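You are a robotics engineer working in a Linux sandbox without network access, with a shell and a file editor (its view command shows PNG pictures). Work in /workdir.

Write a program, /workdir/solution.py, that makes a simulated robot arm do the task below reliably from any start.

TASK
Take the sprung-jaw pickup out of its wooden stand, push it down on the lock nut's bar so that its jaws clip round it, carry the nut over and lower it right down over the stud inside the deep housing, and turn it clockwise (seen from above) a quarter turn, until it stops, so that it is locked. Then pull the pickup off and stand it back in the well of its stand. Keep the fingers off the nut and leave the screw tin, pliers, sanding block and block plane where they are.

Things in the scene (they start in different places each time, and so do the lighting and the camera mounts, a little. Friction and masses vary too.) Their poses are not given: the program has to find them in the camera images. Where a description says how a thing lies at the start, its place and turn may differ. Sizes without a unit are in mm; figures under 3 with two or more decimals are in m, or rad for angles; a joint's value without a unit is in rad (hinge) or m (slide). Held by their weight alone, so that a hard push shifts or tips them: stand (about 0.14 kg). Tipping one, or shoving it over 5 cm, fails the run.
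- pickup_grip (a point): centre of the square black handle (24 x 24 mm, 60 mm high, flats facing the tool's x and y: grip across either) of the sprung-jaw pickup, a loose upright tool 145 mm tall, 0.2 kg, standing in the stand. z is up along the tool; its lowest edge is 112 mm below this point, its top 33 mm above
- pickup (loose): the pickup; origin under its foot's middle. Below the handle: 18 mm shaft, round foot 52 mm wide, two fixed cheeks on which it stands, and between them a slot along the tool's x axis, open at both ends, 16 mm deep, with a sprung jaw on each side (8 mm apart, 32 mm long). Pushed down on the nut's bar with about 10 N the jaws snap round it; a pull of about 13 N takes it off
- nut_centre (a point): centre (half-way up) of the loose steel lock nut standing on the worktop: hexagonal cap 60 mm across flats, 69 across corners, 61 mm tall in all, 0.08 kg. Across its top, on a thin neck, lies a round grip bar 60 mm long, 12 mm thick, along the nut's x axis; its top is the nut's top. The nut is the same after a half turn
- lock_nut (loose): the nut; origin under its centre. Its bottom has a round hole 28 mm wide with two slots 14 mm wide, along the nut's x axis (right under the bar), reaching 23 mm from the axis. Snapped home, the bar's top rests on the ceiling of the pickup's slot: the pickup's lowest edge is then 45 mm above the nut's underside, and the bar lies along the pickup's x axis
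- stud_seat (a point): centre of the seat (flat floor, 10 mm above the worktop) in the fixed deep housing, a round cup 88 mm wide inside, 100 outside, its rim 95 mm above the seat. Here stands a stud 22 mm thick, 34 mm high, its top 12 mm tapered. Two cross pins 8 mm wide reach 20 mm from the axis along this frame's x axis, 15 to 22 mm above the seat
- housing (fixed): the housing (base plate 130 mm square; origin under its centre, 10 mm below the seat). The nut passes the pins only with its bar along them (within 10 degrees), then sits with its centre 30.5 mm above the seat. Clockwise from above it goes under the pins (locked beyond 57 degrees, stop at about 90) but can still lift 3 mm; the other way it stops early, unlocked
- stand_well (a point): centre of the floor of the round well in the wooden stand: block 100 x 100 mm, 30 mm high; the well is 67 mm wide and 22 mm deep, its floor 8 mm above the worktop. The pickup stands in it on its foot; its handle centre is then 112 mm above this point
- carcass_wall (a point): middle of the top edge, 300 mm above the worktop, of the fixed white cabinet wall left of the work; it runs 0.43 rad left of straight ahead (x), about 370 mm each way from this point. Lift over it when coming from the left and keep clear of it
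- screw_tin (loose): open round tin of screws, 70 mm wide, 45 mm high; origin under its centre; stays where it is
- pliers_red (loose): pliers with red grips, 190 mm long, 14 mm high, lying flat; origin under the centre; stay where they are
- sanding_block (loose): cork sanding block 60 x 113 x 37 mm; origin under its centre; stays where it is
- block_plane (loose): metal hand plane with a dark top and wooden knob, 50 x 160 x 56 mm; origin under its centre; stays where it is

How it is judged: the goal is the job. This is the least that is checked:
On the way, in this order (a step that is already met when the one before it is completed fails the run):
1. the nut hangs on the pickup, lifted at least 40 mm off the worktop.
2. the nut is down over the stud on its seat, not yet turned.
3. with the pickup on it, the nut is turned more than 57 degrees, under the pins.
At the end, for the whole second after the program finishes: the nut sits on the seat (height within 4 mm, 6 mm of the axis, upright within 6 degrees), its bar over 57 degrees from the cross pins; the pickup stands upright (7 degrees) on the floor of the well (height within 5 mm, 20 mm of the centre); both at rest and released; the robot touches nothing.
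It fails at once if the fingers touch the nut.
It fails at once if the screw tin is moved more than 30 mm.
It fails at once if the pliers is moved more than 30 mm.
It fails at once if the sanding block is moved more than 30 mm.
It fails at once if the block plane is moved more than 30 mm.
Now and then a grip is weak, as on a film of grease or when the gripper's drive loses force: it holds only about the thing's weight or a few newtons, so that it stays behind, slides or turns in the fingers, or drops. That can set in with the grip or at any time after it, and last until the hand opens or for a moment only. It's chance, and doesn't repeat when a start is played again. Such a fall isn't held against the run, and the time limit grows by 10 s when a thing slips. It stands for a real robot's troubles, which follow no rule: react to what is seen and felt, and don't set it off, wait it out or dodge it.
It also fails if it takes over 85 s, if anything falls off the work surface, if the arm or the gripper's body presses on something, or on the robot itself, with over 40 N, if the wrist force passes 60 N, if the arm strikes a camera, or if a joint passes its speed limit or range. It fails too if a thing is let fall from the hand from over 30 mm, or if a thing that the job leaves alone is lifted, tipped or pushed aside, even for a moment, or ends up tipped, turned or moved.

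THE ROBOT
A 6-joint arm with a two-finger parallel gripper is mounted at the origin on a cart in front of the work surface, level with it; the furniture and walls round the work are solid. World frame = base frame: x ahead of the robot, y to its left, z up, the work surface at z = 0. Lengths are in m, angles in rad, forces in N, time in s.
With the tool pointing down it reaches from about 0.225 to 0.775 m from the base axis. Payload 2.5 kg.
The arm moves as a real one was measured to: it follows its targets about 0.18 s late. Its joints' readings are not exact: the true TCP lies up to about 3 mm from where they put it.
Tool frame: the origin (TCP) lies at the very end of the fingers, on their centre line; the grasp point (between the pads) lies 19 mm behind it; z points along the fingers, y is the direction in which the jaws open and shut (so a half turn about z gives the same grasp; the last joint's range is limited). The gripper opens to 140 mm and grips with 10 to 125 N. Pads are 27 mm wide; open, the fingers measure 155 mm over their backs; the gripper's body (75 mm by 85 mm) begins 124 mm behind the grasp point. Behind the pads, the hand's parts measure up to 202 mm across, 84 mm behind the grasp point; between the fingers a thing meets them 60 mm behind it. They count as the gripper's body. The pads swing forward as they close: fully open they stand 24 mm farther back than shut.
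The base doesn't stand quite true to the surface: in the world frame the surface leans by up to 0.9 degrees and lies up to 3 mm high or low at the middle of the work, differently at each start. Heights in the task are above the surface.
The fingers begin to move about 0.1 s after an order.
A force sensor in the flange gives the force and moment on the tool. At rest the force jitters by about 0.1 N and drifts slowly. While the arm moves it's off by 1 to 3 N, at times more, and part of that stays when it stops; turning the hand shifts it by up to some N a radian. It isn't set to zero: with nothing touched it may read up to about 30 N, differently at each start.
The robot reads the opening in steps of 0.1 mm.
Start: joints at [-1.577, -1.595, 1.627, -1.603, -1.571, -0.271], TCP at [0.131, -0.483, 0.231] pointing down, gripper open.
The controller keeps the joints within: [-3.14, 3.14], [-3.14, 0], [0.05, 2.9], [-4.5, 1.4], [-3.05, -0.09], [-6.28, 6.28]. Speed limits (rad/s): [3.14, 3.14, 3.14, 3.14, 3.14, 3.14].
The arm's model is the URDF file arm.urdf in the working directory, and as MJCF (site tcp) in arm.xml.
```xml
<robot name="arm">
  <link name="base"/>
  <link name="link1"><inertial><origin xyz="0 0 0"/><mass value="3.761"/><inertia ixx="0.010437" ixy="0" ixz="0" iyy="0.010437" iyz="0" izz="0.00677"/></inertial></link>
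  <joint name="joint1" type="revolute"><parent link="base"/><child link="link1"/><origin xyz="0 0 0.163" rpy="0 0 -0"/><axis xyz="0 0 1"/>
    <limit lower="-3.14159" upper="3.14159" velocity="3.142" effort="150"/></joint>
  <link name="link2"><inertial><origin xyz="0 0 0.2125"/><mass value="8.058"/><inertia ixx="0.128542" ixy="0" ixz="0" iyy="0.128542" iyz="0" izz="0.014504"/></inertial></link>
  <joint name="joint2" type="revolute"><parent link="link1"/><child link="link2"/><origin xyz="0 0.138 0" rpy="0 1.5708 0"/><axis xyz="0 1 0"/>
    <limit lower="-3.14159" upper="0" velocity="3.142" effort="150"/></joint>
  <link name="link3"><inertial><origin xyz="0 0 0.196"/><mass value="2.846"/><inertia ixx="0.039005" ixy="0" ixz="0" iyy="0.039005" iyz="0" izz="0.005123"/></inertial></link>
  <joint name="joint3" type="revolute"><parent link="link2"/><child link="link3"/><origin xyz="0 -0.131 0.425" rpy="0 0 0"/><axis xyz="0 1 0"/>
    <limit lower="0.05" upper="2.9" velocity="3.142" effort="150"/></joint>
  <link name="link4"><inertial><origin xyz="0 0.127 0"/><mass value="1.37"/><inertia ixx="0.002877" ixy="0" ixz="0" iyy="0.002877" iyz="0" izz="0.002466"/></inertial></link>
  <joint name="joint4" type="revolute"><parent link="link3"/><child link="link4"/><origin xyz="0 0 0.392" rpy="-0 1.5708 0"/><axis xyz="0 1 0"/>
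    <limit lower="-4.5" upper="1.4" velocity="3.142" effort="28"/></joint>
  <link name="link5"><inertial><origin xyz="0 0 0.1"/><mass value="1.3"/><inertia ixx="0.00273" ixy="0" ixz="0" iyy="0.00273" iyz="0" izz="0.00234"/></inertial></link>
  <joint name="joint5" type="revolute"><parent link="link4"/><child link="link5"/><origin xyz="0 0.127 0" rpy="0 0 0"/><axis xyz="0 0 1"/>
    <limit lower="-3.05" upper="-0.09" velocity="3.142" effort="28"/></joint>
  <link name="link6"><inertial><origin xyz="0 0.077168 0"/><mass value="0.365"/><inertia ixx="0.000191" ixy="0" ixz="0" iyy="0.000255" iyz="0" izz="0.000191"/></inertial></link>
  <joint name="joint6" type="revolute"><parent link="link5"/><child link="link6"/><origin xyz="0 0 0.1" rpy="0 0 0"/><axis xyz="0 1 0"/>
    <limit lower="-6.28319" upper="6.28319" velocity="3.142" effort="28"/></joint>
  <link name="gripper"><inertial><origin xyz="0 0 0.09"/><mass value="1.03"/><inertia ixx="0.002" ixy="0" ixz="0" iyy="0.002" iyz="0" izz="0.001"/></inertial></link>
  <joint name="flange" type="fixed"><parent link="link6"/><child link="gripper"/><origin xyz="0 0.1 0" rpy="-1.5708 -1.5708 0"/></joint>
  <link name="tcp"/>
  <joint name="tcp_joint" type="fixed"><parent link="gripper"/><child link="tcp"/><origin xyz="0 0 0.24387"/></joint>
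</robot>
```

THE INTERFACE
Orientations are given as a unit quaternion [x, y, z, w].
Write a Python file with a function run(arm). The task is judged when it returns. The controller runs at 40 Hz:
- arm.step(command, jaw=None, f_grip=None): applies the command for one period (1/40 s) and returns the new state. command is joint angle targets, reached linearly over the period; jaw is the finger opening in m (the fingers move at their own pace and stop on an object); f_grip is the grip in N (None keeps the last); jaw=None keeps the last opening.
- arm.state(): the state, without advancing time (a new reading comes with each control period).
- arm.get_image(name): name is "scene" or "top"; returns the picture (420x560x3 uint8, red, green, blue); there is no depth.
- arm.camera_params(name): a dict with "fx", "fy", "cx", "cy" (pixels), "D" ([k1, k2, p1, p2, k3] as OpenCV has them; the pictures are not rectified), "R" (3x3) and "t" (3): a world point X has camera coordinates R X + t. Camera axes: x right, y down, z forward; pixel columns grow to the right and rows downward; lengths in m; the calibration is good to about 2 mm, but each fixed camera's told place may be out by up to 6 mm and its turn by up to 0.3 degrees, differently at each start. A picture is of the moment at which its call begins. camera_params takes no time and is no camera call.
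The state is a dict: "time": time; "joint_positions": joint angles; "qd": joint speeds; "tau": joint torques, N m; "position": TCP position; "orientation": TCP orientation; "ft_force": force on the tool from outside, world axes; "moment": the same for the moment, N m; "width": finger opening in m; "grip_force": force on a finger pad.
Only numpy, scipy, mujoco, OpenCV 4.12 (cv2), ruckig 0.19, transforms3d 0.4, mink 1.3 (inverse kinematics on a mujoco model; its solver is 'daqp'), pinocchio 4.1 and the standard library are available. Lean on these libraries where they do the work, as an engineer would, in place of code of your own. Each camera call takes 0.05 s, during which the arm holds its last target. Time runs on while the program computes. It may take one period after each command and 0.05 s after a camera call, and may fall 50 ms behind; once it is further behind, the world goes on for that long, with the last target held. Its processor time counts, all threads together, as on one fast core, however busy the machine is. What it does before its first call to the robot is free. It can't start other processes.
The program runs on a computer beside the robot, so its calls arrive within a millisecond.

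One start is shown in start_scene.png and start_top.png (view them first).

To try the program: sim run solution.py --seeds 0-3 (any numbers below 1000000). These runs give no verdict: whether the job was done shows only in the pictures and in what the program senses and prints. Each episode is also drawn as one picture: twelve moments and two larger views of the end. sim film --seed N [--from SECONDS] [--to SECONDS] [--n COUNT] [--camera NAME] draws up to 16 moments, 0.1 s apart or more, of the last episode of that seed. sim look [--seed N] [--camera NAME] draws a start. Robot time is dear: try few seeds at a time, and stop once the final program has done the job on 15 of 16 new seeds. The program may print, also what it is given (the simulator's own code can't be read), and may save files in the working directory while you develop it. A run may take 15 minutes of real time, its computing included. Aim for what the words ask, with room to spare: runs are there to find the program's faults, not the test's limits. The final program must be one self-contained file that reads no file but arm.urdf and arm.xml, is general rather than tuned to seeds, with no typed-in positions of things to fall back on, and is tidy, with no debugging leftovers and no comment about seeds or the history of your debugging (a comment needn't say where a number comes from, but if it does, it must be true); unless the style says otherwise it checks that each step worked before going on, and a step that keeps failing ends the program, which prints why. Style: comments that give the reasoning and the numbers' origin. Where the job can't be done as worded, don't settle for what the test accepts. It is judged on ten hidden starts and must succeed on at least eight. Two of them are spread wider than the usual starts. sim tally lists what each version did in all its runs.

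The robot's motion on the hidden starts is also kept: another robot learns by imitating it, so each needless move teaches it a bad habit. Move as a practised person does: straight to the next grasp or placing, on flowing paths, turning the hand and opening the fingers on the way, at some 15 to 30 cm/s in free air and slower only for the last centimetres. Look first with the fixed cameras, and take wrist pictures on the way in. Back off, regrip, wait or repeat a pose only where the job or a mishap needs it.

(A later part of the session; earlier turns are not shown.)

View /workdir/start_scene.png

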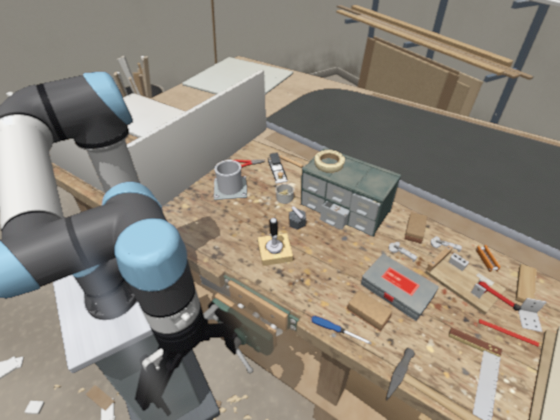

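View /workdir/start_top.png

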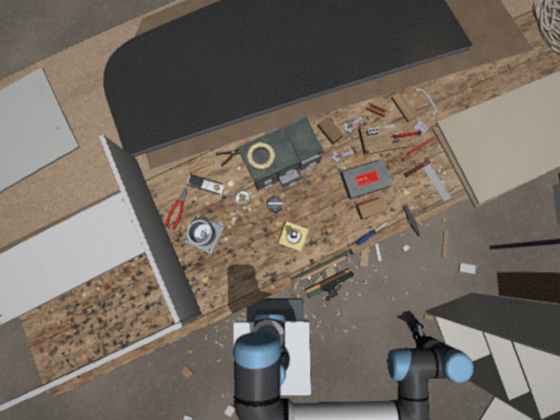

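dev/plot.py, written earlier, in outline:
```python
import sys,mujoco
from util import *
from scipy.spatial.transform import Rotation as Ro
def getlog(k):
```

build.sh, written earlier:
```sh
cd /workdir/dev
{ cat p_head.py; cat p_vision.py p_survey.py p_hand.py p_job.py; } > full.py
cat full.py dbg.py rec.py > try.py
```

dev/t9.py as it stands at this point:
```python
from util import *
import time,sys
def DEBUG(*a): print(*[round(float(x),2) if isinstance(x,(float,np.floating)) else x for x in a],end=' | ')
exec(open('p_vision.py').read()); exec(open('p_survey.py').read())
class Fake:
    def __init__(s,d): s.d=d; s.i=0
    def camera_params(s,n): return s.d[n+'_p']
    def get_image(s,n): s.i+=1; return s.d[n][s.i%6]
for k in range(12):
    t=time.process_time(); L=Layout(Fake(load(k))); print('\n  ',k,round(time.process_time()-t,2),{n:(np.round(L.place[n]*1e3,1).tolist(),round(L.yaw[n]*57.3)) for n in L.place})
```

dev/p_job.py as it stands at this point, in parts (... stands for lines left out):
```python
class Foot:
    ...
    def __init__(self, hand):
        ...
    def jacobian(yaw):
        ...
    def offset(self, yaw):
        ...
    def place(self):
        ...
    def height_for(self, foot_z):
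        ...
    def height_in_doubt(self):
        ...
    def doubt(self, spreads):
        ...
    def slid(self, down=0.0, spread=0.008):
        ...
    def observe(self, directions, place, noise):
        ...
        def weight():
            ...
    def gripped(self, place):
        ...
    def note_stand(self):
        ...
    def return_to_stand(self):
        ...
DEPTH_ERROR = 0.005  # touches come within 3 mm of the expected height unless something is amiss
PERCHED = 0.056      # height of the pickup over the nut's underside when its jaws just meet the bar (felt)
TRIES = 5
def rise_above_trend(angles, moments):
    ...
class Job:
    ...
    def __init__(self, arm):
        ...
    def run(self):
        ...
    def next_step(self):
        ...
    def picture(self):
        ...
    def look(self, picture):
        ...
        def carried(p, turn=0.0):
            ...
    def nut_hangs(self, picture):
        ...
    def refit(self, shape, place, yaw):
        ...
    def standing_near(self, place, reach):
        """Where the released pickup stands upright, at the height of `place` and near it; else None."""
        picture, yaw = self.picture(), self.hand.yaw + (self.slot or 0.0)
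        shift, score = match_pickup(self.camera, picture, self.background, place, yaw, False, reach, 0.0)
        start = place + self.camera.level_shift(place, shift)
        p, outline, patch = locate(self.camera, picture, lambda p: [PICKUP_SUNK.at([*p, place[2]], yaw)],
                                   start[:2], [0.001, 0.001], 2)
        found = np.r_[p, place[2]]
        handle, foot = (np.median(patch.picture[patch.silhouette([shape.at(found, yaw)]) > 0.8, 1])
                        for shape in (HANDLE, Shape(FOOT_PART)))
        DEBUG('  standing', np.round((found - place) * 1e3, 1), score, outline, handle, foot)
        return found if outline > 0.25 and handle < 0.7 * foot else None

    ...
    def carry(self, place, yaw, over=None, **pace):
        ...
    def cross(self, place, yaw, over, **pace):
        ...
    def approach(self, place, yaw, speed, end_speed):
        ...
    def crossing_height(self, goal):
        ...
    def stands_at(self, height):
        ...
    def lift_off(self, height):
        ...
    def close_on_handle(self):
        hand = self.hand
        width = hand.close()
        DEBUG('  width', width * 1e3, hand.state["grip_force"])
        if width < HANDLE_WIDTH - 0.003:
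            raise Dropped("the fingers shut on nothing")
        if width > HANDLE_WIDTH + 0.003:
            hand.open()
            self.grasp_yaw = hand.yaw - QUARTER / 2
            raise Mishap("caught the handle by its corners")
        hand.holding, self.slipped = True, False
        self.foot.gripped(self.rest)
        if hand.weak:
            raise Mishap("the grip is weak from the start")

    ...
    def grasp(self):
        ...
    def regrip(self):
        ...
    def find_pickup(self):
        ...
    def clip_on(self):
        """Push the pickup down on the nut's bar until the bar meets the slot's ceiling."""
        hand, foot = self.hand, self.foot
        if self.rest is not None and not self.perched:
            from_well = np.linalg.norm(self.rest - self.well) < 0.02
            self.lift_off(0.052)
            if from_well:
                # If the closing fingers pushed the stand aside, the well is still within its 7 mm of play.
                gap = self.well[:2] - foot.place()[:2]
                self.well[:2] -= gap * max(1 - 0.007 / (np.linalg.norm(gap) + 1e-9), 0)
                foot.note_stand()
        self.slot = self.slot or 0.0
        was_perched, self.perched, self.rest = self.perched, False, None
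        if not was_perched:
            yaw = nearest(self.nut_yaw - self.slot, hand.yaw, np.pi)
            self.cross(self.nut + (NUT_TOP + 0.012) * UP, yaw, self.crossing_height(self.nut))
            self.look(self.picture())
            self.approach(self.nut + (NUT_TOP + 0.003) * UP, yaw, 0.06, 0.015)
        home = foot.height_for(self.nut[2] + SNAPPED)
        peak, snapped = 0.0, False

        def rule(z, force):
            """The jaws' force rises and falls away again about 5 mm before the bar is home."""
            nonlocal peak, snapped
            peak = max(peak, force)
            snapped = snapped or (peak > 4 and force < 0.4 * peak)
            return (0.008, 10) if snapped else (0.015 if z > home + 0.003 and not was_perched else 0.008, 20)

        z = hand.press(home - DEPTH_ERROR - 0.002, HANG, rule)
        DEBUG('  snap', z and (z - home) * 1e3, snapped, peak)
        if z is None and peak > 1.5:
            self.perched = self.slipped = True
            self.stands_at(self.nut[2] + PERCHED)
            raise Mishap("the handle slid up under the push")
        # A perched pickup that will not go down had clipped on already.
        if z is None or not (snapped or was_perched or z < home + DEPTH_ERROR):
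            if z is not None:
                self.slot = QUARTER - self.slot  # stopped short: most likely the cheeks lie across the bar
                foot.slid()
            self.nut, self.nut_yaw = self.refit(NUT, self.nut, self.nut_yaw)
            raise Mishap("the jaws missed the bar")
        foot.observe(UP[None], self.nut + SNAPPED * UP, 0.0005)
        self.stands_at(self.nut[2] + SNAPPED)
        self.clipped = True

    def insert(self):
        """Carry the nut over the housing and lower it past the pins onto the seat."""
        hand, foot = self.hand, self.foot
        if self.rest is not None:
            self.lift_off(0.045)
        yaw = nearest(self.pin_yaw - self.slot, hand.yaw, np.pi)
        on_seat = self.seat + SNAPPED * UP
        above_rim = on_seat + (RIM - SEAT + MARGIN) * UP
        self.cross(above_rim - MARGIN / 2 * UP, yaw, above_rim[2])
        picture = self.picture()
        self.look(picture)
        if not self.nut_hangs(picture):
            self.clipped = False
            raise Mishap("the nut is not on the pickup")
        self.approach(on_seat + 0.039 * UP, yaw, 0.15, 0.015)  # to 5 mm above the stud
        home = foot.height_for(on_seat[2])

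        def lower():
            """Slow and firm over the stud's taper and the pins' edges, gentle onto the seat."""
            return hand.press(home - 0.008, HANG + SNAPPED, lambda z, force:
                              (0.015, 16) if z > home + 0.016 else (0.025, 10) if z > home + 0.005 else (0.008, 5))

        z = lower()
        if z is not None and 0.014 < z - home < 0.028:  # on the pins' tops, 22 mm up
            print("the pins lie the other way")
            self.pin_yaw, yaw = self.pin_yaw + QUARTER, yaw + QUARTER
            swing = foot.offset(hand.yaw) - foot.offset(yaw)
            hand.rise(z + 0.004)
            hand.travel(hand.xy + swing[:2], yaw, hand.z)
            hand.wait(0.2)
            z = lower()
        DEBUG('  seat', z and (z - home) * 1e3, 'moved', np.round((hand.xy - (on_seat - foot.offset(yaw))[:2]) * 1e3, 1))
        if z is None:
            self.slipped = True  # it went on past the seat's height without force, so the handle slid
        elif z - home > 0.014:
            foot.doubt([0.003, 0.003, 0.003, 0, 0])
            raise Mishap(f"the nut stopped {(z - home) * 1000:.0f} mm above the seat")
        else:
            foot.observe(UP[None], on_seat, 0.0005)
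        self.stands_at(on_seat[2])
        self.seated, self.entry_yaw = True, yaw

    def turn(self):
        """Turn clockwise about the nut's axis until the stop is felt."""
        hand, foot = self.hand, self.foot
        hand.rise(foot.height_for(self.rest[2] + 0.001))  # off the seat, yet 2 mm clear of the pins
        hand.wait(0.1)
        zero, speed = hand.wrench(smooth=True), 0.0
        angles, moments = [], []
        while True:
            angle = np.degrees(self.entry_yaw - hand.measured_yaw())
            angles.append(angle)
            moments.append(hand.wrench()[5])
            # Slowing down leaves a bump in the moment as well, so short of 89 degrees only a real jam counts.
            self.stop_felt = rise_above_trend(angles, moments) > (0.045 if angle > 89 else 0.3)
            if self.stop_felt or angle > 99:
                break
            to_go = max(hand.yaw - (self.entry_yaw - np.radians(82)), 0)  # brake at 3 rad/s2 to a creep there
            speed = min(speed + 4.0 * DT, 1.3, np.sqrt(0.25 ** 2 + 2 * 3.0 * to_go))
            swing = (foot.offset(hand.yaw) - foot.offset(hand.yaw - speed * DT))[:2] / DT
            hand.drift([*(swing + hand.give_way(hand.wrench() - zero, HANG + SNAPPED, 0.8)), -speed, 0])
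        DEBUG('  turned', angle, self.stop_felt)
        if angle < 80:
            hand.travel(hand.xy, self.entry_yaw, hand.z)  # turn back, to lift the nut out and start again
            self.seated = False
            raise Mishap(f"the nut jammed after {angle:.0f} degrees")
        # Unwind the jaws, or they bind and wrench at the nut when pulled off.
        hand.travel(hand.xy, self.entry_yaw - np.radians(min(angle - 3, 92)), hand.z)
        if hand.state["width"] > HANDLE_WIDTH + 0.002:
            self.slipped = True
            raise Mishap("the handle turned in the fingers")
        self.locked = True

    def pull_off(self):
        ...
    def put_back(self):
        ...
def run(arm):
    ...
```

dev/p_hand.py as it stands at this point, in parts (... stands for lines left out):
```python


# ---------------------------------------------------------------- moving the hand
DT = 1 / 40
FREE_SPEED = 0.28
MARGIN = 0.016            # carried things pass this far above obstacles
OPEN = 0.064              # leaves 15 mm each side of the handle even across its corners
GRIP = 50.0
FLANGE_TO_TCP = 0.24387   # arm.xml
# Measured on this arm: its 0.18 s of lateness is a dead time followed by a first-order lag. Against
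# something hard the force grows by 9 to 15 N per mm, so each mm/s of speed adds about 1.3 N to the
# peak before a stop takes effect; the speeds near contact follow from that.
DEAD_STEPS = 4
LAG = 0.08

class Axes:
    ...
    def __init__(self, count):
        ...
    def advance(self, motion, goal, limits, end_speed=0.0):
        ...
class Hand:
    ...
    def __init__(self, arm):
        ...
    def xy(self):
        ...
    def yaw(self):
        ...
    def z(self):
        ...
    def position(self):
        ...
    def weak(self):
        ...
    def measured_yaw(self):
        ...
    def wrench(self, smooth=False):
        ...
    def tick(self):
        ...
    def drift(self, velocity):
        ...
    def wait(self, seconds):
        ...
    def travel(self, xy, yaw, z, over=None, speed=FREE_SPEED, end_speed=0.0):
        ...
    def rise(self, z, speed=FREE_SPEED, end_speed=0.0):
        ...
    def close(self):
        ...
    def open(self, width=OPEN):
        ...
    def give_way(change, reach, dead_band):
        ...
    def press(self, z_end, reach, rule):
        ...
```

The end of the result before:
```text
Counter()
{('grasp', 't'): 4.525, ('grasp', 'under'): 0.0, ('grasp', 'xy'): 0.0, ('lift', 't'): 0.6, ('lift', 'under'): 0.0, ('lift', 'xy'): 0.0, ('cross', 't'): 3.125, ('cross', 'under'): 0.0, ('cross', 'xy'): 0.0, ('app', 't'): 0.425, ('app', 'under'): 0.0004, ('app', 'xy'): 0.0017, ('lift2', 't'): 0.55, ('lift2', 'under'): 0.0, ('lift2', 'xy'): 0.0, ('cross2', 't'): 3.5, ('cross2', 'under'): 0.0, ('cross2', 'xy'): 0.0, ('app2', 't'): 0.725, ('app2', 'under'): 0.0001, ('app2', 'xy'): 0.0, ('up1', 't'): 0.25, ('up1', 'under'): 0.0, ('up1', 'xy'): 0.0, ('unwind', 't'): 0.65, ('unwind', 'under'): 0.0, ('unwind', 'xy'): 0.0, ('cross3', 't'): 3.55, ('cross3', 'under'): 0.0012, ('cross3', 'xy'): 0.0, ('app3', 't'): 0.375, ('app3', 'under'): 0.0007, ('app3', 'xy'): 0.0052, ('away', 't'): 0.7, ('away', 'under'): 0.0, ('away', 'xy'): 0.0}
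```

```bash
cd /workdir/dev && cat > make.sh <<'E'
cd /workdir/dev; sh build.sh; grep -v '^ *DEBUG(' full.py > /workdir/solution.py
E
sh make.sh && cd /workdir && grep -n DEBUG solution.py; python3 -c "
import ast,re
s=open('solution.py').read(); t=ast.parse(s)
names=set()
for n in ast.walk(t):
    if isinstance(n,(ast.FunctionDef,ast.ClassDef)): names.add(n.name)
    elif isinstance(n,ast.Name) and isinstance(n.ctx,ast.Store): names.add(n.id)
    elif isinstance(n,ast.Attribute) and isinstance(n.ctx,ast.Store): names.add(n.attr)
    elif isinstance(n,ast.alias): names.add(n.asname or n.name)
    elif isinstance(n,ast.arg): names.add(n.arg)
print([n for n in names if len(re.findall(r'\b'+re.escape(n)+r'\b',s))<2])
for f in ast.walk(t):
    if isinstance(f,ast.FunctionDef):
        st={n.id for n in ast.walk(f) if isinstance(n,ast.Name) and isinstance(n.ctx,ast.Store)}|{a.arg for a in f.args.args}
        ld={n.id for n in ast.walk(f) if isinstance(n,ast.Name) and isinstance(n.ctx,ast.Load)}
        if st-ld-{'_','self'}: print(f.name,st-ld)
print(max(map(len,s.split('\n'))),s.count('\n'))
"; grep -n "stop_felt" solution.py; sed -n '/^class Foot/,$p' solution.py | head -220
```

```text
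['target_position', 'target_velocity', 'synchronization', 'max_velocity', 'max_jerk', 'current_velocity', 'current_acceleration', 'max_acceleration', 'current_position']
standing_near {'score'}
120 1233
877:        self.clipped = self.seated = self.stop_felt = self.locked = self.done = False
1168:            self.stop_felt = rise_above_trend(angles, moments) > (0.045 if angle > 89 else 0.3)
1169:            if self.stop_felt or angle > 99:
class Foot:
    """Kalman filter for the place of the held pickup's foot, in the cameras' frame.

    The state is the shift from the arm's frame to the cameras' (x, y, z; z includes how deep the
    handle sits in the fingers) and the tool's offset along and across the pads, which turns with the hand.
    """

    def __init__(self, hand):
        self.hand = hand
        self.x = np.zeros(5)
        self.covariance = np.diag([0.0035, 0.0035, 0, 0, 0]) ** 2  # what the two-camera fit leaves
        self.last = self.at_stand = None

    @staticmethod
    def jacobian(yaw):
        return np.c_[np.eye(3), rot_z(yaw)[:, :2]]

    def offset(self, yaw):
        """From the TCP to the foot."""
        return self.jacobian(yaw) @ self.x - HANG * UP

    def place(self):
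        return self.hand.position + self.offset(self.hand.measured_yaw())

    def height_for(self, foot_z):
        """The TCP's height that puts the foot at `foot_z`."""
        return foot_z - self.offset(0)[2]

    @property
    def height_in_doubt(self):
        return self.covariance[2, 2] > 0.003 ** 2

    def doubt(self, spreads):
        self.covariance = self.covariance + np.diag(np.square(spreads))

    def slid(self, down=0.0, spread=0.008):
        """The handle has moved in the fingers by about `down`, and may have pivoted."""
        self.x = self.x - [0, 0, down, 0, 0]
        self.doubt([0, 0, spread, 0.003, 0])
        self.at_stand = None

    def observe(self, directions, place, noise):
        """The foot is at `place` as far as the rows of `directions` can tell."""
        # Allow the arm's and cameras' errors to change by 0.5 mm per 100 mm travelled.
        self.doubt(np.r_[np.full(3, 0.005 * np.linalg.norm(self.hand.position - self.last)), 0, 0])
        self.last = self.hand.position
        h = directions @ self.jacobian(self.hand.measured_yaw())
        surprise = directions @ (place - self.place())

        def weight():
            return np.linalg.inv(h @ self.covariance @ h.T + noise ** 2 * np.eye(len(h)))

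        if surprise @ weight() @ surprise > 3.2 ** 2:  # too much for those errors, so a slip
            # A tool that seems to have risen in free air can only have pivoted; a touch is believed.
            self.slid(spread=0.008 if len(h) == 1 or h[:, 2] @ surprise < 0 else 0.0)
        gain = self.covariance @ h.T @ weight()
        self.x = self.x + gain @ surprise
        self.covariance = self.covariance - gain @ h @ self.covariance

    def gripped(self, place):
        """Closing, the fingers centre the tool between them but leave it as it stands along the pads."""
        keep = np.array([1, 1, 0, 0, 0])
        self.x, self.covariance = self.x * keep, self.covariance * np.outer(keep, keep)
        self.doubt([0, 0, 0.01, 0.005, 0.0007])
        self.last, self.at_stand = self.hand.position, None
        self.observe(rot_z(self.hand.yaw).T[[0, 2]], place, 0.001)

    def note_stand(self):
        self.at_stand = self.x, self.covariance, self.last

    def return_to_stand(self):
        """The arm's and cameras' errors repeat with place, so with the same grip the old estimate holds there."""
        if self.at_stand:
            self.x, self.covariance, self.last = self.at_stand
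        self.doubt([0, 0, 0.001, 0.002, 0])  # the work may have shifted the tool a little between the pads


# ---------------------------------------------------------------- the job
DEPTH_ERROR = 0.005  # touches come within 3 mm of the expected height unless something is amiss
PERCHED = 0.056      # height of the pickup over the nut's underside when its jaws just meet the bar (felt)
TRIES = 5


def rise_above_trend(angles, moments):
    """How far the twisting moment lies above the curve through its earlier readings (angles in degrees).

    The sprung jaws make the stop soft (about 0.015 N m a degree), and turning the hand can shift the
    sensor's zero by nearly as much, but smoothly; so the stop shows only as a knee.
    """
    angles, moments = np.array(angles), np.array(moments)
    earlier = (angles < angles[-1] - 7) & (angles > angles[-1] - 60)
    span = np.ptp(angles[earlier]) if earlier.any() else 0
    if span < 8:
        return moments[-2:].mean() - moments[0]
    trend = np.polyfit(angles[earlier], moments[earlier], 2 if span > 30 else 1)
    return moments[-2:].mean() - np.polyval(trend, angles[-1])


class Job:
    """The steps, and what is known to have been achieved, so that work can resume after a mishap."""

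    def __init__(self, arm):
        self.arm = arm
        layout = Layout(arm)
        self.camera, self.background = layout.cameras["scene"], layout.background
        self.hand = Hand(arm)
        self.foot = Foot(self.hand)
        place, yaw = layout.place, layout.yaw
        self.well, self.stand_yaw = place["stand"] + WELL_FLOOR * UP, yaw["stand"]
        self.seat, self.pin_yaw = place["housing"] + SEAT * UP, yaw["housing"]
        self.nut, self.nut_yaw = place["nut"], yaw["nut"]
        self.rest = place["pickup"] + WELL_FLOOR * UP  # where the pickup stands; None while it does not
        self.grasp_yaw = yaw["pickup"]
        self.slot = None       # angle from the hand's x axis to the slot: 0 or a quarter turn, once seen
        self.entry_yaw = None  # the hand's yaw when the nut went down over the pins
        self.slipped = False   # the handle has moved far in the fingers: regrip when next it stands
        self.perched = False   # the pickup stands on the bar, perhaps not clipped
        self.clipped = self.seated = self.stop_felt = self.locked = self.done = False

    def run(self):
        failures = Counter()
        while not self.done:
            step = self.next_step()
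            try:
                step()
            except Mishap as mishap:
                print(f"{step.__name__}: {mishap}")
                failures[step] += 1
                if failures[step] == TRIES:
                    raise Failure(f"{step.__name__} keeps failing: {mishap}") from None
                if isinstance(mishap, Dropped):
                    self.rest = None

    def next_step(self):
        standing = self.rest is not None
        if not self.hand.holding:
            return self.grasp if standing else self.find_pickup
        if standing and (self.slipped or self.hand.weak):
            return self.regrip
        if self.locked:
            return self.pull_off if self.clipped else self.put_back
        if self.seated:
            return self.turn
        return self.insert if self.clipped else self.clip_on

    # ------------------------------------------------------------ looking
    def picture(self):
        self.hand.state = self.arm.state()
        return self.arm.get_image("scene")

    def look(self, picture):
        """Correct the held pickup's place from a scene picture. Returns how far it has slid down, if far."""
        camera, foot, yaw = self.camera, self.foot.place(), self.hand.measured_yaw()
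        slot_yaw = yaw + (self.slot or 0.0)
        shift, score = match_pickup(camera, picture, self.background, foot, slot_yaw, self.clipped)
        down = camera.project(foot - 0.001 * UP) - camera.project(foot)
        slide = 0.001 * (shift @ down) / (down @ down)
        if score < 0.55:
            return 0.0  # not to be made out; touch still guards the placing
        # Up to 3 pixels are within the errors. Upwards it can have gone only in a push that failed.
        if slide > 0.012 or (slide < -0.012 and self.foot.height_in_doubt):
            self.foot.slid(slide, 0.004)
            self.slipped = True
            return slide

        def carried(p, turn=0.0):
            """With the nut on, it is the nut's place that counts; p[2] lets the pickup sit off its middle."""
            if not self.clipped:
                return [PICKUP_BELOW_HAND.at([*p, foot[2]], slot_yaw + turn)]
            return [NUT.at([*p[:2], foot[2] - SNAPPED], slot_yaw),
                    PICKUP_BELOW_HAND.at([*p[:2], foot[2]] + p[2] * rot_z(slot_yaw)[:, 0], slot_yaw)]

        # The prediction is a better start than the match, except for what exceeds the match's own error.
        start = (foot + camera.level_shift(foot, shift - np.clip(shift, [-1, -2], 1)))[:2]
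        start = np.r_[start, 0] if self.clipped else start
        steps = np.full(len(start), 0.001)
        # A nut still on the worktop is drawn too, or its grey would pass for the pickup's.
        behind = [] if self.clipped or self.locked else [NUT.at(self.nut, self.nut_yaw)]
        patch = Patch(camera, picture, carried(start), hidden_by=[FINGERS.at(foot, yaw)])
        p = patch.fit(lambda q: behind + carried(q), start, steps, 9)
        if self.slot is None:
            # The cheeks peep out under the foot by two pixels, which gives a preference of 0.4 or more.
            # In doubt the slot is taken to lie along the pads; if that is wrong, the push on the bar tells.
            other = patch.fit(lambda q: carried(q, QUARTER), p, steps, 5)
            between = (p + other) / 2
            across = patch.preference(carried(between), carried(between, QUARTER)) < -0.15
            self.slot, p = (QUARTER, other) if across else (0.0, p)
        ray = foot - camera.centre  # one camera fixes only the line of sight
        self.foot.observe(np.c_[np.eye(2), -ray[:2] / ray[2]], np.r_[p[:2], foot[2]], 0.0013)
        return 0.0

    def nut_hangs(self, picture):
        """Over the housing the hanging nut's outline scores about 0.6, and under 0.3 without it."""
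        foot, yaw = self.foot.place(), self.hand.measured_yaw() + self.slot
        nut = [NUT.at(foot - SNAPPED * UP, yaw)]
        return Patch(self.camera, picture, nut, 7, [PICKUP_BELOW_HAND.at(foot, yaw)]).match(nut, 3)[1] > 0.33

    def refit(self, shape, place, yaw):
        """Back off and find a thing on the worktop again, as a failed placing may have shifted it."""
        self.hand.rise(self.foot.height_for(place[2] + 0.11))
        self.hand.wait(0.15)
        held = [PICKUP.at(self.foot.place(), self.hand.yaw)]
        p, score, _ = locate(self.camera, self.picture(), lambda p: [shape.at([*p[:2], place[2]], p[2])],
                             [*place[:2], yaw], [0.001, 0.001, 0.03], 6, held)
        return (np.r_[p[:2], place[2]], p[2]) if score > 0.3 else (place, yaw)

    def standing_near(self, place, reach):
        """Where the released pickup stands upright, at the height of `place` and near it; else None."""
        picture, yaw = self.picture(), self.hand.yaw + (self.slot or 0.0)
        shift, score = match_pickup(self.camera, picture, self.background, place, yaw, False, reach, 0.0)
        start = place + self.camera.level_shift(place, shift)
        p, outline, patch = locate(self.camera, picture, lambda p: [PICKUP_SUNK.at([*p, place[2]], yaw)],
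                                   start[:2], [0.001, 0.001], 2)
        found = np.r_[p, place[2]]
        handle, foot = (np.median(patch.picture[patch.silhouette([shape.at(found, yaw)]) > 0.8, 1])
                        for shape in (HANDLE, Shape(FOOT_PART)))
        return found if outline > 0.25 and handle < 0.7 * foot else None

    # ------------------------------------------------------------ moves shared by the steps
    def carry(self, place, yaw, over=None, **pace):
```

```bash
cd /workdir/dev && python3 - <<'E'
def sub(f,a,b):
    s=open(f).read(); assert s.count(a)==1,(f,a,s.count(a)); open(f,'w').write(s.replace(a,b))
H='p_hand.py'; J='p_job.py'; V='p_vision.py'; S='p_survey.py'
sub(J,"self.clipped = self.seated = self.stop_felt = self.locked","self.clipped = self.seated = self.locked")
sub(J,'''            self.stop_felt = rise_above_trend(angles, moments) > (0.045 if angle > 89 else 0.3)
            if self.stop_felt or angle > 99:
                break
''','''            # The knee comes at 85 to 93 degrees; if it goes unnoticed, the jaws just wind up a little more.
            if rise_above_trend(angles, moments) > (0.045 if angle > 89 else 0.3) or angle > 99:
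                break
''')
sub(J,"DEBUG('  turned', angle, self.stop_felt)","DEBUG('  turned', angle)")
sub(J,"shift, score = match_pickup(self.camera, picture, self.background, place, yaw, False, reach, 0.0)","shift, _ = match_pickup(self.camera, picture, self.background, place, yaw, False, reach, 0.0)")
sub(J,"1e3, 1), score, outline, handle, foot)","1e3, 1), outline, handle, foot)")
sub(J,'''        return found if outline > 0.25 and handle < 0.7 * foot else None''','''        return found if outline > 0.25 and handle < 0.7 * foot else None  # a black handle over a grey foot''')
sub(J,'''        self.doubt([0, 0, 0.01, 0.005, 0.0007])
''','''        self.doubt([0, 0, 0.01, 0.005, 0.0007])  # depth and place along the pads are unknown until observed
''')
sub(J,'''        ray = foot - camera.centre  # one camera fixes only the line of sight
''','''        # One camera fixes only the line of sight. Fits of the same grip scatter by a little over 1 mm.
        ray = foot - camera.centre
''')
sub(J,'''            self.lift_off(0.052)
''','''            self.lift_off(STAND_TOP - WELL_FLOOR + 0.03)  # high enough for the camera to see the cheeks
''')
sub(J,'''            self.cross(self.nut + (NUT_TOP + 0.012) * UP, yaw, self.crossing_height(self.nut))
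''','''            # The bar takes only a few mm of error, so the last look is from just above it.
            self.cross(self.nut + (NUT_TOP + 0.012) * UP, yaw, self.crossing_height(self.nut))
''')
sub(J,'''            """The jaws' force rises and falls away again about 5 mm before the bar is home."""
''','''            """The jaws' force rises to 6 or 7 N and falls away again about 5 mm before the bar is home.

            Until then twice the task's 10 N is allowed; after it, 10 N means the slot's ceiling.
            """
''')
sub(J,'''            self.lift_off(0.045)
        yaw''','''            self.lift_off(0.045)  # clear of the worktop's shadow and still short of the rim's height
        yaw''')
sub(J,'''            """Slow and firm over the stud's taper and the pins' edges, gentle onto the seat."""''','''            """Slow and firm over the stud's taper and the pins (15 to 34 mm up), gentle onto the seat."""''')
sub(J,'''        if width < HANDLE_WIDTH - 0.003:
''','''        if width < HANDLE_WIDTH - 0.003:  # a square grip reads about 23 mm, as the pads give
''')
sub(H,'''GRIP = 50.0
''','''GRIP = 50.0               # ample for the 10 to 13 N of clipping on and pulling off
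''')
sub(H,'''FREE_SPEED = 0.28
''','''FREE_SPEED = 0.28         # a practised person's 15 to 30 cm/s
''')
sub(J,'''            self.lift_off(0.045)  # clear of the worktop's shadow and still short of the rim's height''','''            self.lift_off(0.045)  # about 10 pixels, so a pickup that stays behind cannot be overlooked''')
E
sh make.sh; cd /workdir; awk 'length>120' solution.py; sed -n '/moves shared by the steps/,$p' solution.py
```

```text
    # ------------------------------------------------------------ moves shared by the steps
    def carry(self, place, yaw, over=None, **pace):
        """Take the foot to `place`, crossing with it at the height `over`."""
        tcp = place - self.foot.offset(yaw)
        self.hand.travel(tcp[:2], yaw, tcp[2], over and self.foot.height_for(over), **pace)

    def cross(self, place, yaw, over, **pace):
        """Carry across; if the grip falters on the way, see how far the pickup slid before going on."""
        for _ in range(TRIES):
            try:
                return self.carry(place, yaw, over, **pace)
            except Weakened:
                print("the grip weakened on the way")
                self.foot.slid()
                self.look(self.picture())
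        raise Mishap("the grip keeps weakening")

    def approach(self, place, yaw, speed, end_speed):
        """The quick part of a descent. If the grip falters, the slow, felt part takes over at once."""
        with suppress(Weakened):
            self.carry(place, yaw, speed=speed, end_speed=-end_speed)

    def crossing_height(self, goal):
        """Foot height that clears the nut (the tools lying about are lower), and the housing if in the way."""
        path = np.linspace(self.foot.place()[:2], goal[:2], 30)
        if np.linalg.norm(path - self.seat[:2], axis=1).min() < 0.09:  # both radii and 14 mm to spare
            return self.seat[2] - SEAT + RIM + MARGIN
        return self.nut[2] + NUT_TOP + MARGIN

    def stands_at(self, height):
        self.rest = np.r_[self.foot.place()[:2], height]

    def lift_off(self, height):
        """Lift straight up and look. If the grip does not hold, stand the pickup down again for a new one."""
        hand = self.hand
        try:
            hand.rise(self.foot.height_for(self.rest[2] + height), 0.15, end_speed=0.06)
            if self.look(self.picture()) <= 0 and not hand.weak:
                self.rest = None
                return
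        except Weakened:
            pass
        hand.press(self.foot.height_for(self.rest[2]) - 0.004, HANG, lambda z, force: (0.025, 4))
        self.slipped = True
        raise Mishap("the grip did not hold the pickup")

    def close_on_handle(self):
        hand = self.hand
        width = hand.close()
        if width < HANDLE_WIDTH - 0.003:  # a square grip reads about 23 mm, as the pads give
            raise Dropped("the fingers shut on nothing")
        if width > HANDLE_WIDTH + 0.003:
            hand.open()
            self.grasp_yaw = hand.yaw - QUARTER / 2
            raise Mishap("caught the handle by its corners")
        hand.holding, self.slipped = True, False
        self.foot.gripped(self.rest)
        if hand.weak:
            raise Mishap("the grip is weak from the start")

    # ------------------------------------------------------------ the steps
    def grasp(self):
        """Grip the middle of the standing pickup's handle, coming from above."""
        self.hand.travel(self.rest[:2] - self.foot.x[:2], self.grasp_yaw, self.rest[2] + HANG,
                         over=self.rest[2] + PICKUP_TOP + 0.025)
        self.close_on_handle()

    def regrip(self):
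        """Take a new grip on the spot. The fingers part only a little, so the pickup cannot topple off the bar."""
        self.stands_at(self.rest[2])
        self.hand.open(0.04)
        self.hand.rise(self.rest[2] + HANG)
        self.close_on_handle()

    def find_pickup(self):
        """After losing the pickup, look for it standing on whatever is below the hand."""
        hand, below = self.hand, self.foot.place()
        hand.open(OPEN + 0.016)  # wider, as it may lean on the nut's bar
        in_housing = np.linalg.norm(below[:2] - self.seat[:2]) < 0.04
        if in_housing:
            place = self.seat + (SNAPPED if self.seated else PERCHED) * UP  # else midway between seat and pins
        elif np.linalg.norm(below[:2] - self.well[:2]) < 0.03:
            place = self.well
        else:
            place = np.r_[below[:2], self.nut[2] + SNAPPED * self.clipped]
        hand.rise(max(hand.z, place[2] + PICKUP_TOP + 0.04))
        hand.wait(0.3)
        found = self.standing_near(place, 8 if in_housing else 20)
        if found is None:
            raise Failure("the pickup has fallen over, and it can only be gripped standing")
        # In the housing the stud centres it, and what the picture shows beyond that is height or lean.
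        self.rest, self.grasp_yaw, self.perched = place if in_housing else found, hand.yaw, False

    def clip_on(self):
        """Push the pickup down on the nut's bar until the bar meets the slot's ceiling."""
        hand, foot = self.hand, self.foot
        if self.rest is not None and not self.perched:
            from_well = np.linalg.norm(self.rest - self.well) < 0.02
            self.lift_off(STAND_TOP - WELL_FLOOR + 0.03)  # high enough for the camera to see the cheeks
            if from_well:
                # If the closing fingers pushed the stand aside, the well is still within its 7 mm of play.
                gap = self.well[:2] - foot.place()[:2]
                self.well[:2] -= gap * max(1 - 0.007 / (np.linalg.norm(gap) + 1e-9), 0)
                foot.note_stand()
        self.slot = self.slot or 0.0
        was_perched, self.perched, self.rest = self.perched, False, None
        if not was_perched:
            yaw = nearest(self.nut_yaw - self.slot, hand.yaw, np.pi)
            # The bar takes only a few mm of error, so the last look is from just above it.
            self.cross(self.nut + (NUT_TOP + 0.012) * UP, yaw, self.crossing_height(self.nut))
            self.look(self.picture())
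            self.approach(self.nut + (NUT_TOP + 0.003) * UP, yaw, 0.06, 0.015)
        home = foot.height_for(self.nut[2] + SNAPPED)
        peak, snapped = 0.0, False

        def rule(z, force):
            """The jaws' force rises to 6 or 7 N and falls away again about 5 mm before the bar is home.

            Until then twice the task's 10 N is allowed; after it, 10 N means the slot's ceiling.
            """
            nonlocal peak, snapped
            peak = max(peak, force)
            snapped = snapped or (peak > 4 and force < 0.4 * peak)
            return (0.008, 10) if snapped else (0.015 if z > home + 0.003 and not was_perched else 0.008, 20)

        z = hand.press(home - DEPTH_ERROR - 0.002, HANG, rule)
        if z is None and peak > 1.5:
            self.perched = self.slipped = True
            self.stands_at(self.nut[2] + PERCHED)
            raise Mishap("the handle slid up under the push")
        # A perched pickup that will not go down had clipped on already.
        if z is None or not (snapped or was_perched or z < home + DEPTH_ERROR):
            if z is not None:
                self.slot = QUARTER - self.slot  # stopped short: most likely the cheeks lie across the bar
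                foot.slid()
            self.nut, self.nut_yaw = self.refit(NUT, self.nut, self.nut_yaw)
            raise Mishap("the jaws missed the bar")
        foot.observe(UP[None], self.nut + SNAPPED * UP, 0.0005)
        self.stands_at(self.nut[2] + SNAPPED)
        self.clipped = True

    def insert(self):
        """Carry the nut over the housing and lower it past the pins onto the seat."""
        hand, foot = self.hand, self.foot
        if self.rest is not None:
            self.lift_off(0.045)  # about 10 pixels, so a pickup that stays behind cannot be overlooked
        yaw = nearest(self.pin_yaw - self.slot, hand.yaw, np.pi)
        on_seat = self.seat + SNAPPED * UP
        above_rim = on_seat + (RIM - SEAT + MARGIN) * UP
        self.cross(above_rim - MARGIN / 2 * UP, yaw, above_rim[2])
        picture = self.picture()
        self.look(picture)
        if not self.nut_hangs(picture):
            self.clipped = False
            raise Mishap("the nut is not on the pickup")
        self.approach(on_seat + 0.039 * UP, yaw, 0.15, 0.015)  # to 5 mm above the stud
        home = foot.height_for(on_seat[2])

        def lower():
            """Slow and firm over the stud's taper and the pins (15 to 34 mm up), gentle onto the seat."""
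            return hand.press(home - 0.008, HANG + SNAPPED, lambda z, force:
                              (0.015, 16) if z > home + 0.016 else (0.025, 10) if z > home + 0.005 else (0.008, 5))

        z = lower()
        if z is not None and 0.014 < z - home < 0.028:  # on the pins' tops, 22 mm up
            print("the pins lie the other way")
            self.pin_yaw, yaw = self.pin_yaw + QUARTER, yaw + QUARTER
            swing = foot.offset(hand.yaw) - foot.offset(yaw)
            hand.rise(z + 0.004)
            hand.travel(hand.xy + swing[:2], yaw, hand.z)
            hand.wait(0.2)
            z = lower()
        if z is None:
            self.slipped = True  # it went on past the seat's height without force, so the handle slid
        elif z - home > 0.014:
            foot.doubt([0.003, 0.003, 0.003, 0, 0])
            raise Mishap(f"the nut stopped {(z - home) * 1000:.0f} mm above the seat")
        else:
            foot.observe(UP[None], on_seat, 0.0005)
        self.stands_at(on_seat[2])
        self.seated, self.entry_yaw = True, yaw

    def turn(self):
        """Turn clockwise about the nut's axis until the stop is felt."""
        hand, foot = self.hand, self.foot
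        hand.rise(foot.height_for(self.rest[2] + 0.001))  # off the seat, yet 2 mm clear of the pins
        hand.wait(0.1)
        zero, speed = hand.wrench(smooth=True), 0.0
        angles, moments = [], []
        while True:
            angle = np.degrees(self.entry_yaw - hand.measured_yaw())
            angles.append(angle)
            moments.append(hand.wrench()[5])
            # Slowing down leaves a bump in the moment as well, so short of 89 degrees only a real jam counts.
            # The knee comes at 85 to 93 degrees; if it goes unnoticed, the jaws just wind up a little more.
            if rise_above_trend(angles, moments) > (0.045 if angle > 89 else 0.3) or angle > 99:
                break
            to_go = max(hand.yaw - (self.entry_yaw - np.radians(82)), 0)  # brake at 3 rad/s2 to a creep there
            speed = min(speed + 4.0 * DT, 1.3, np.sqrt(0.25 ** 2 + 2 * 3.0 * to_go))
            swing = (foot.offset(hand.yaw) - foot.offset(hand.yaw - speed * DT))[:2] / DT
            hand.drift([*(swing + hand.give_way(hand.wrench() - zero, HANG + SNAPPED, 0.8)), -speed, 0])
        if angle < 80:
            hand.travel(hand.xy, self.entry_yaw, hand.z)  # turn back, to lift the nut out and start again
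            self.seated = False
            raise Mishap(f"the nut jammed after {angle:.0f} degrees")
        # Unwind the jaws, or they bind and wrench at the nut when pulled off.
        hand.travel(hand.xy, self.entry_yaw - np.radians(min(angle - 3, 92)), hand.z)
        if hand.state["width"] > HANDLE_WIDTH + 0.002:
            self.slipped = True
            raise Mishap("the handle turned in the fingers")
        self.locked = True

    def pull_off(self):
        """Pull straight up. Only a locked nut resists and then lets go, so the force also proves the lock."""
        hand = self.hand
        zero, start, forces = hand.wrench(smooth=True), hand.z, []
        while hand.z < start + 0.022:  # 3 mm of play, 11 mm until the jaws are off, and the arm's lateness
            hand.drift([*hand.give_way(hand.wrench() - zero, HANG, 1.0), 0, 0.03])
            forces.append(hand.wrench()[2])
        if np.median(forces[-3:]) - min(forces) < 3.5:  # 5.5 N or more is usual
            if hand.weak:
                self.slipped = True
                raise Mishap("the handle slid under the pull")
            self.lift_off(RIM - SEAT + MARGIN)  # if the handle slides all the same, this finds out
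            if self.nut_hangs(self.picture()):
                self.seated = self.locked = False
                raise Mishap("the nut was not locked and came up too")
        self.clipped, self.rest = False, None
        self.foot.return_to_stand()

    def put_back(self):
        """Stand the pickup in the well, let go and check that it stands."""
        hand, foot = self.hand, self.foot
        if self.rest is not None:
            self.lift_off(RIM - SEAT - SNAPPED + 0.03)  # enough to be seen, even out of the housing
        mouth = self.well + (STAND_TOP - WELL_FLOOR) * UP
        self.cross(mouth + 0.02 * UP, hand.yaw, self.crossing_height(self.well), end_speed=-0.05)
        self.look(self.picture())
        self.approach(mouth + 0.003 * UP, hand.yaw, 0.08, 0.03)
        home = foot.height_for(self.well[2])
        z = hand.press(home - 0.008, HANG, lambda z, force: (0.03, 5) if z > home + 0.005 else (0.01, 3))
        if z is not None and z > home + DEPTH_ERROR:  # the foot's disc would rest on the edge 6 mm up
            stand, self.stand_yaw = self.refit(STAND, self.well - WELL_FLOOR * UP, self.stand_yaw)
            self.well = stand + WELL_FLOOR * UP
            foot.slid(min(z - home, 0.012) / 2, 0.004)
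            raise Mishap("the pickup stopped short of the well's floor")
        hand.open()
        hand.rise(self.well[2] + PICKUP_TOP + 0.03)
        hand.wait(0.1)
        found = self.standing_near(self.well, 3)
        if found is None or np.linalg.norm(found - self.well) > 0.014:  # the play, and as much again for errors
            raise Mishap("the pickup does not stand in the well")
        self.done = True


def run(arm):
    try:
        Job(arm).run()
    except Failure as failure:
        print(f"Stopped: {failure}")
```

```bash
cd /workdir/dev && export OPENBLAS_NUM_THREADS=1 && python3 - <<'E'
def sub(f,a,b):
    s=open(f).read(); assert s.count(a)==1,(f,a,s.count(a)); open(f,'w').write(s.replace(a,b))
J='p_job.py'
sub(J,"# The bar takes only a few mm of error, so the last look is from just above it.","# The jaws are only 8 mm apart, so the last look is from just above the bar.")
sub(J,'''        print(f"Stopped: {failure}")''','''        print(f"Stopped: {failure}")
    else:
        print("Done: the nut is locked and the pickup stands in its well")''')
from plot import *
for k in (21,23,25,27):
    r,L=getlog(k); g=L['g']; s=(g>2)&(g<40); i=np.flatnonzero(s)
    print(k,[(round(float(L['t'][a[0]]),1),len(a),round(float(np.median(g[a])),1)) for a in np.split(i,np.flatnonzero(np.diff(i)>1)+1) if len(a)>2])
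E
sh make.sh; cd /workdir; sim run solution.py --seeds 100-103
```

```text
21 [(4.2, 39, 6.0)]
23 [(5.0, 38, 7.3), (6.6, 17, 7.9), (8.0, 5, 2.8), (8.2, 10, 3.8), (12.9, 87, 10.8)]
25 [(4.5, 38, 12.7)]
27 [(5.4, 45, 5.4), (10.8, 22, 14.6), (21.3, 16, 13.6)]
seed 100: ran (29.24 s, 0.24 s of it while the program computed)
  peaks (forces smoothed over 0.04 s; joint_speed as a share of its limit): {'wrist_N': 22.33, 'joint_speed': 0.61}
  printed:
    clip_on: the handle slid up under the push
    Done: the nut is locked and the pickup stands in its well
seed 101: ran (32.84 s, 0.27 s of it while the program computed)
  peaks (forces smoothed over 0.04 s; joint_speed as a share of its limit): {'wrist_N': 16.11, 'joint_speed': 0.51}
  printed:
    the pins lie the other way
    insert: the nut stopped 17 mm above the seat
    the pins lie the other way
    Done: the nut is locked and the pickup stands in its well
seed 102: ran (25.8 s, 0.75 s of it while the program computed)
  peaks (forces smoothed over 0.04 s; joint_speed as a share of its limit): {'wrist_N': 12.94, 'joint_speed': 0.41}
  printed:
    Done: the nut is locked and the pickup stands in its well
seed 103: ran (45.61 s, 0.28 s of it while the program computed)
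  peaks (forces smoothed over 0.04 s; joint_speed as a share of its limit): {'wrist_N': 28.01, 'joint_speed': 0.51}
  printed:
    clip_on: the jaws missed the bar
    clip_on: the jaws missed the bar
    the pins lie the other way
    insert: the nut stopped 22 mm above the seat
    the pins lie the other way
    insert: the nut stopped 21 mm above the seat
    the pins lie the other way
    insert: the nut stopped 21 mm above the seat
    the pins lie the other way
    insert: the nut stopped 21 mm above the seat
    the pins lie the other way
    insert: the nut stopped 21 mm above the seat
    Stopped: insert keeps failing: the nut stopped 21 mm above the seat
seed 100 drawn, picture: /workdir/pics/film_45_100.png
seed 101 drawn, picture: /workdir/pics/film_45_101.png
seed 102 drawn, picture: /workdir/pics/film_45_102.png
seed 103 drawn, picture: /workdir/pics/film_45_103.png
4 run
```

View /workdir/pics/film_45_103.png

View /workdir/pics/film_45_101.png

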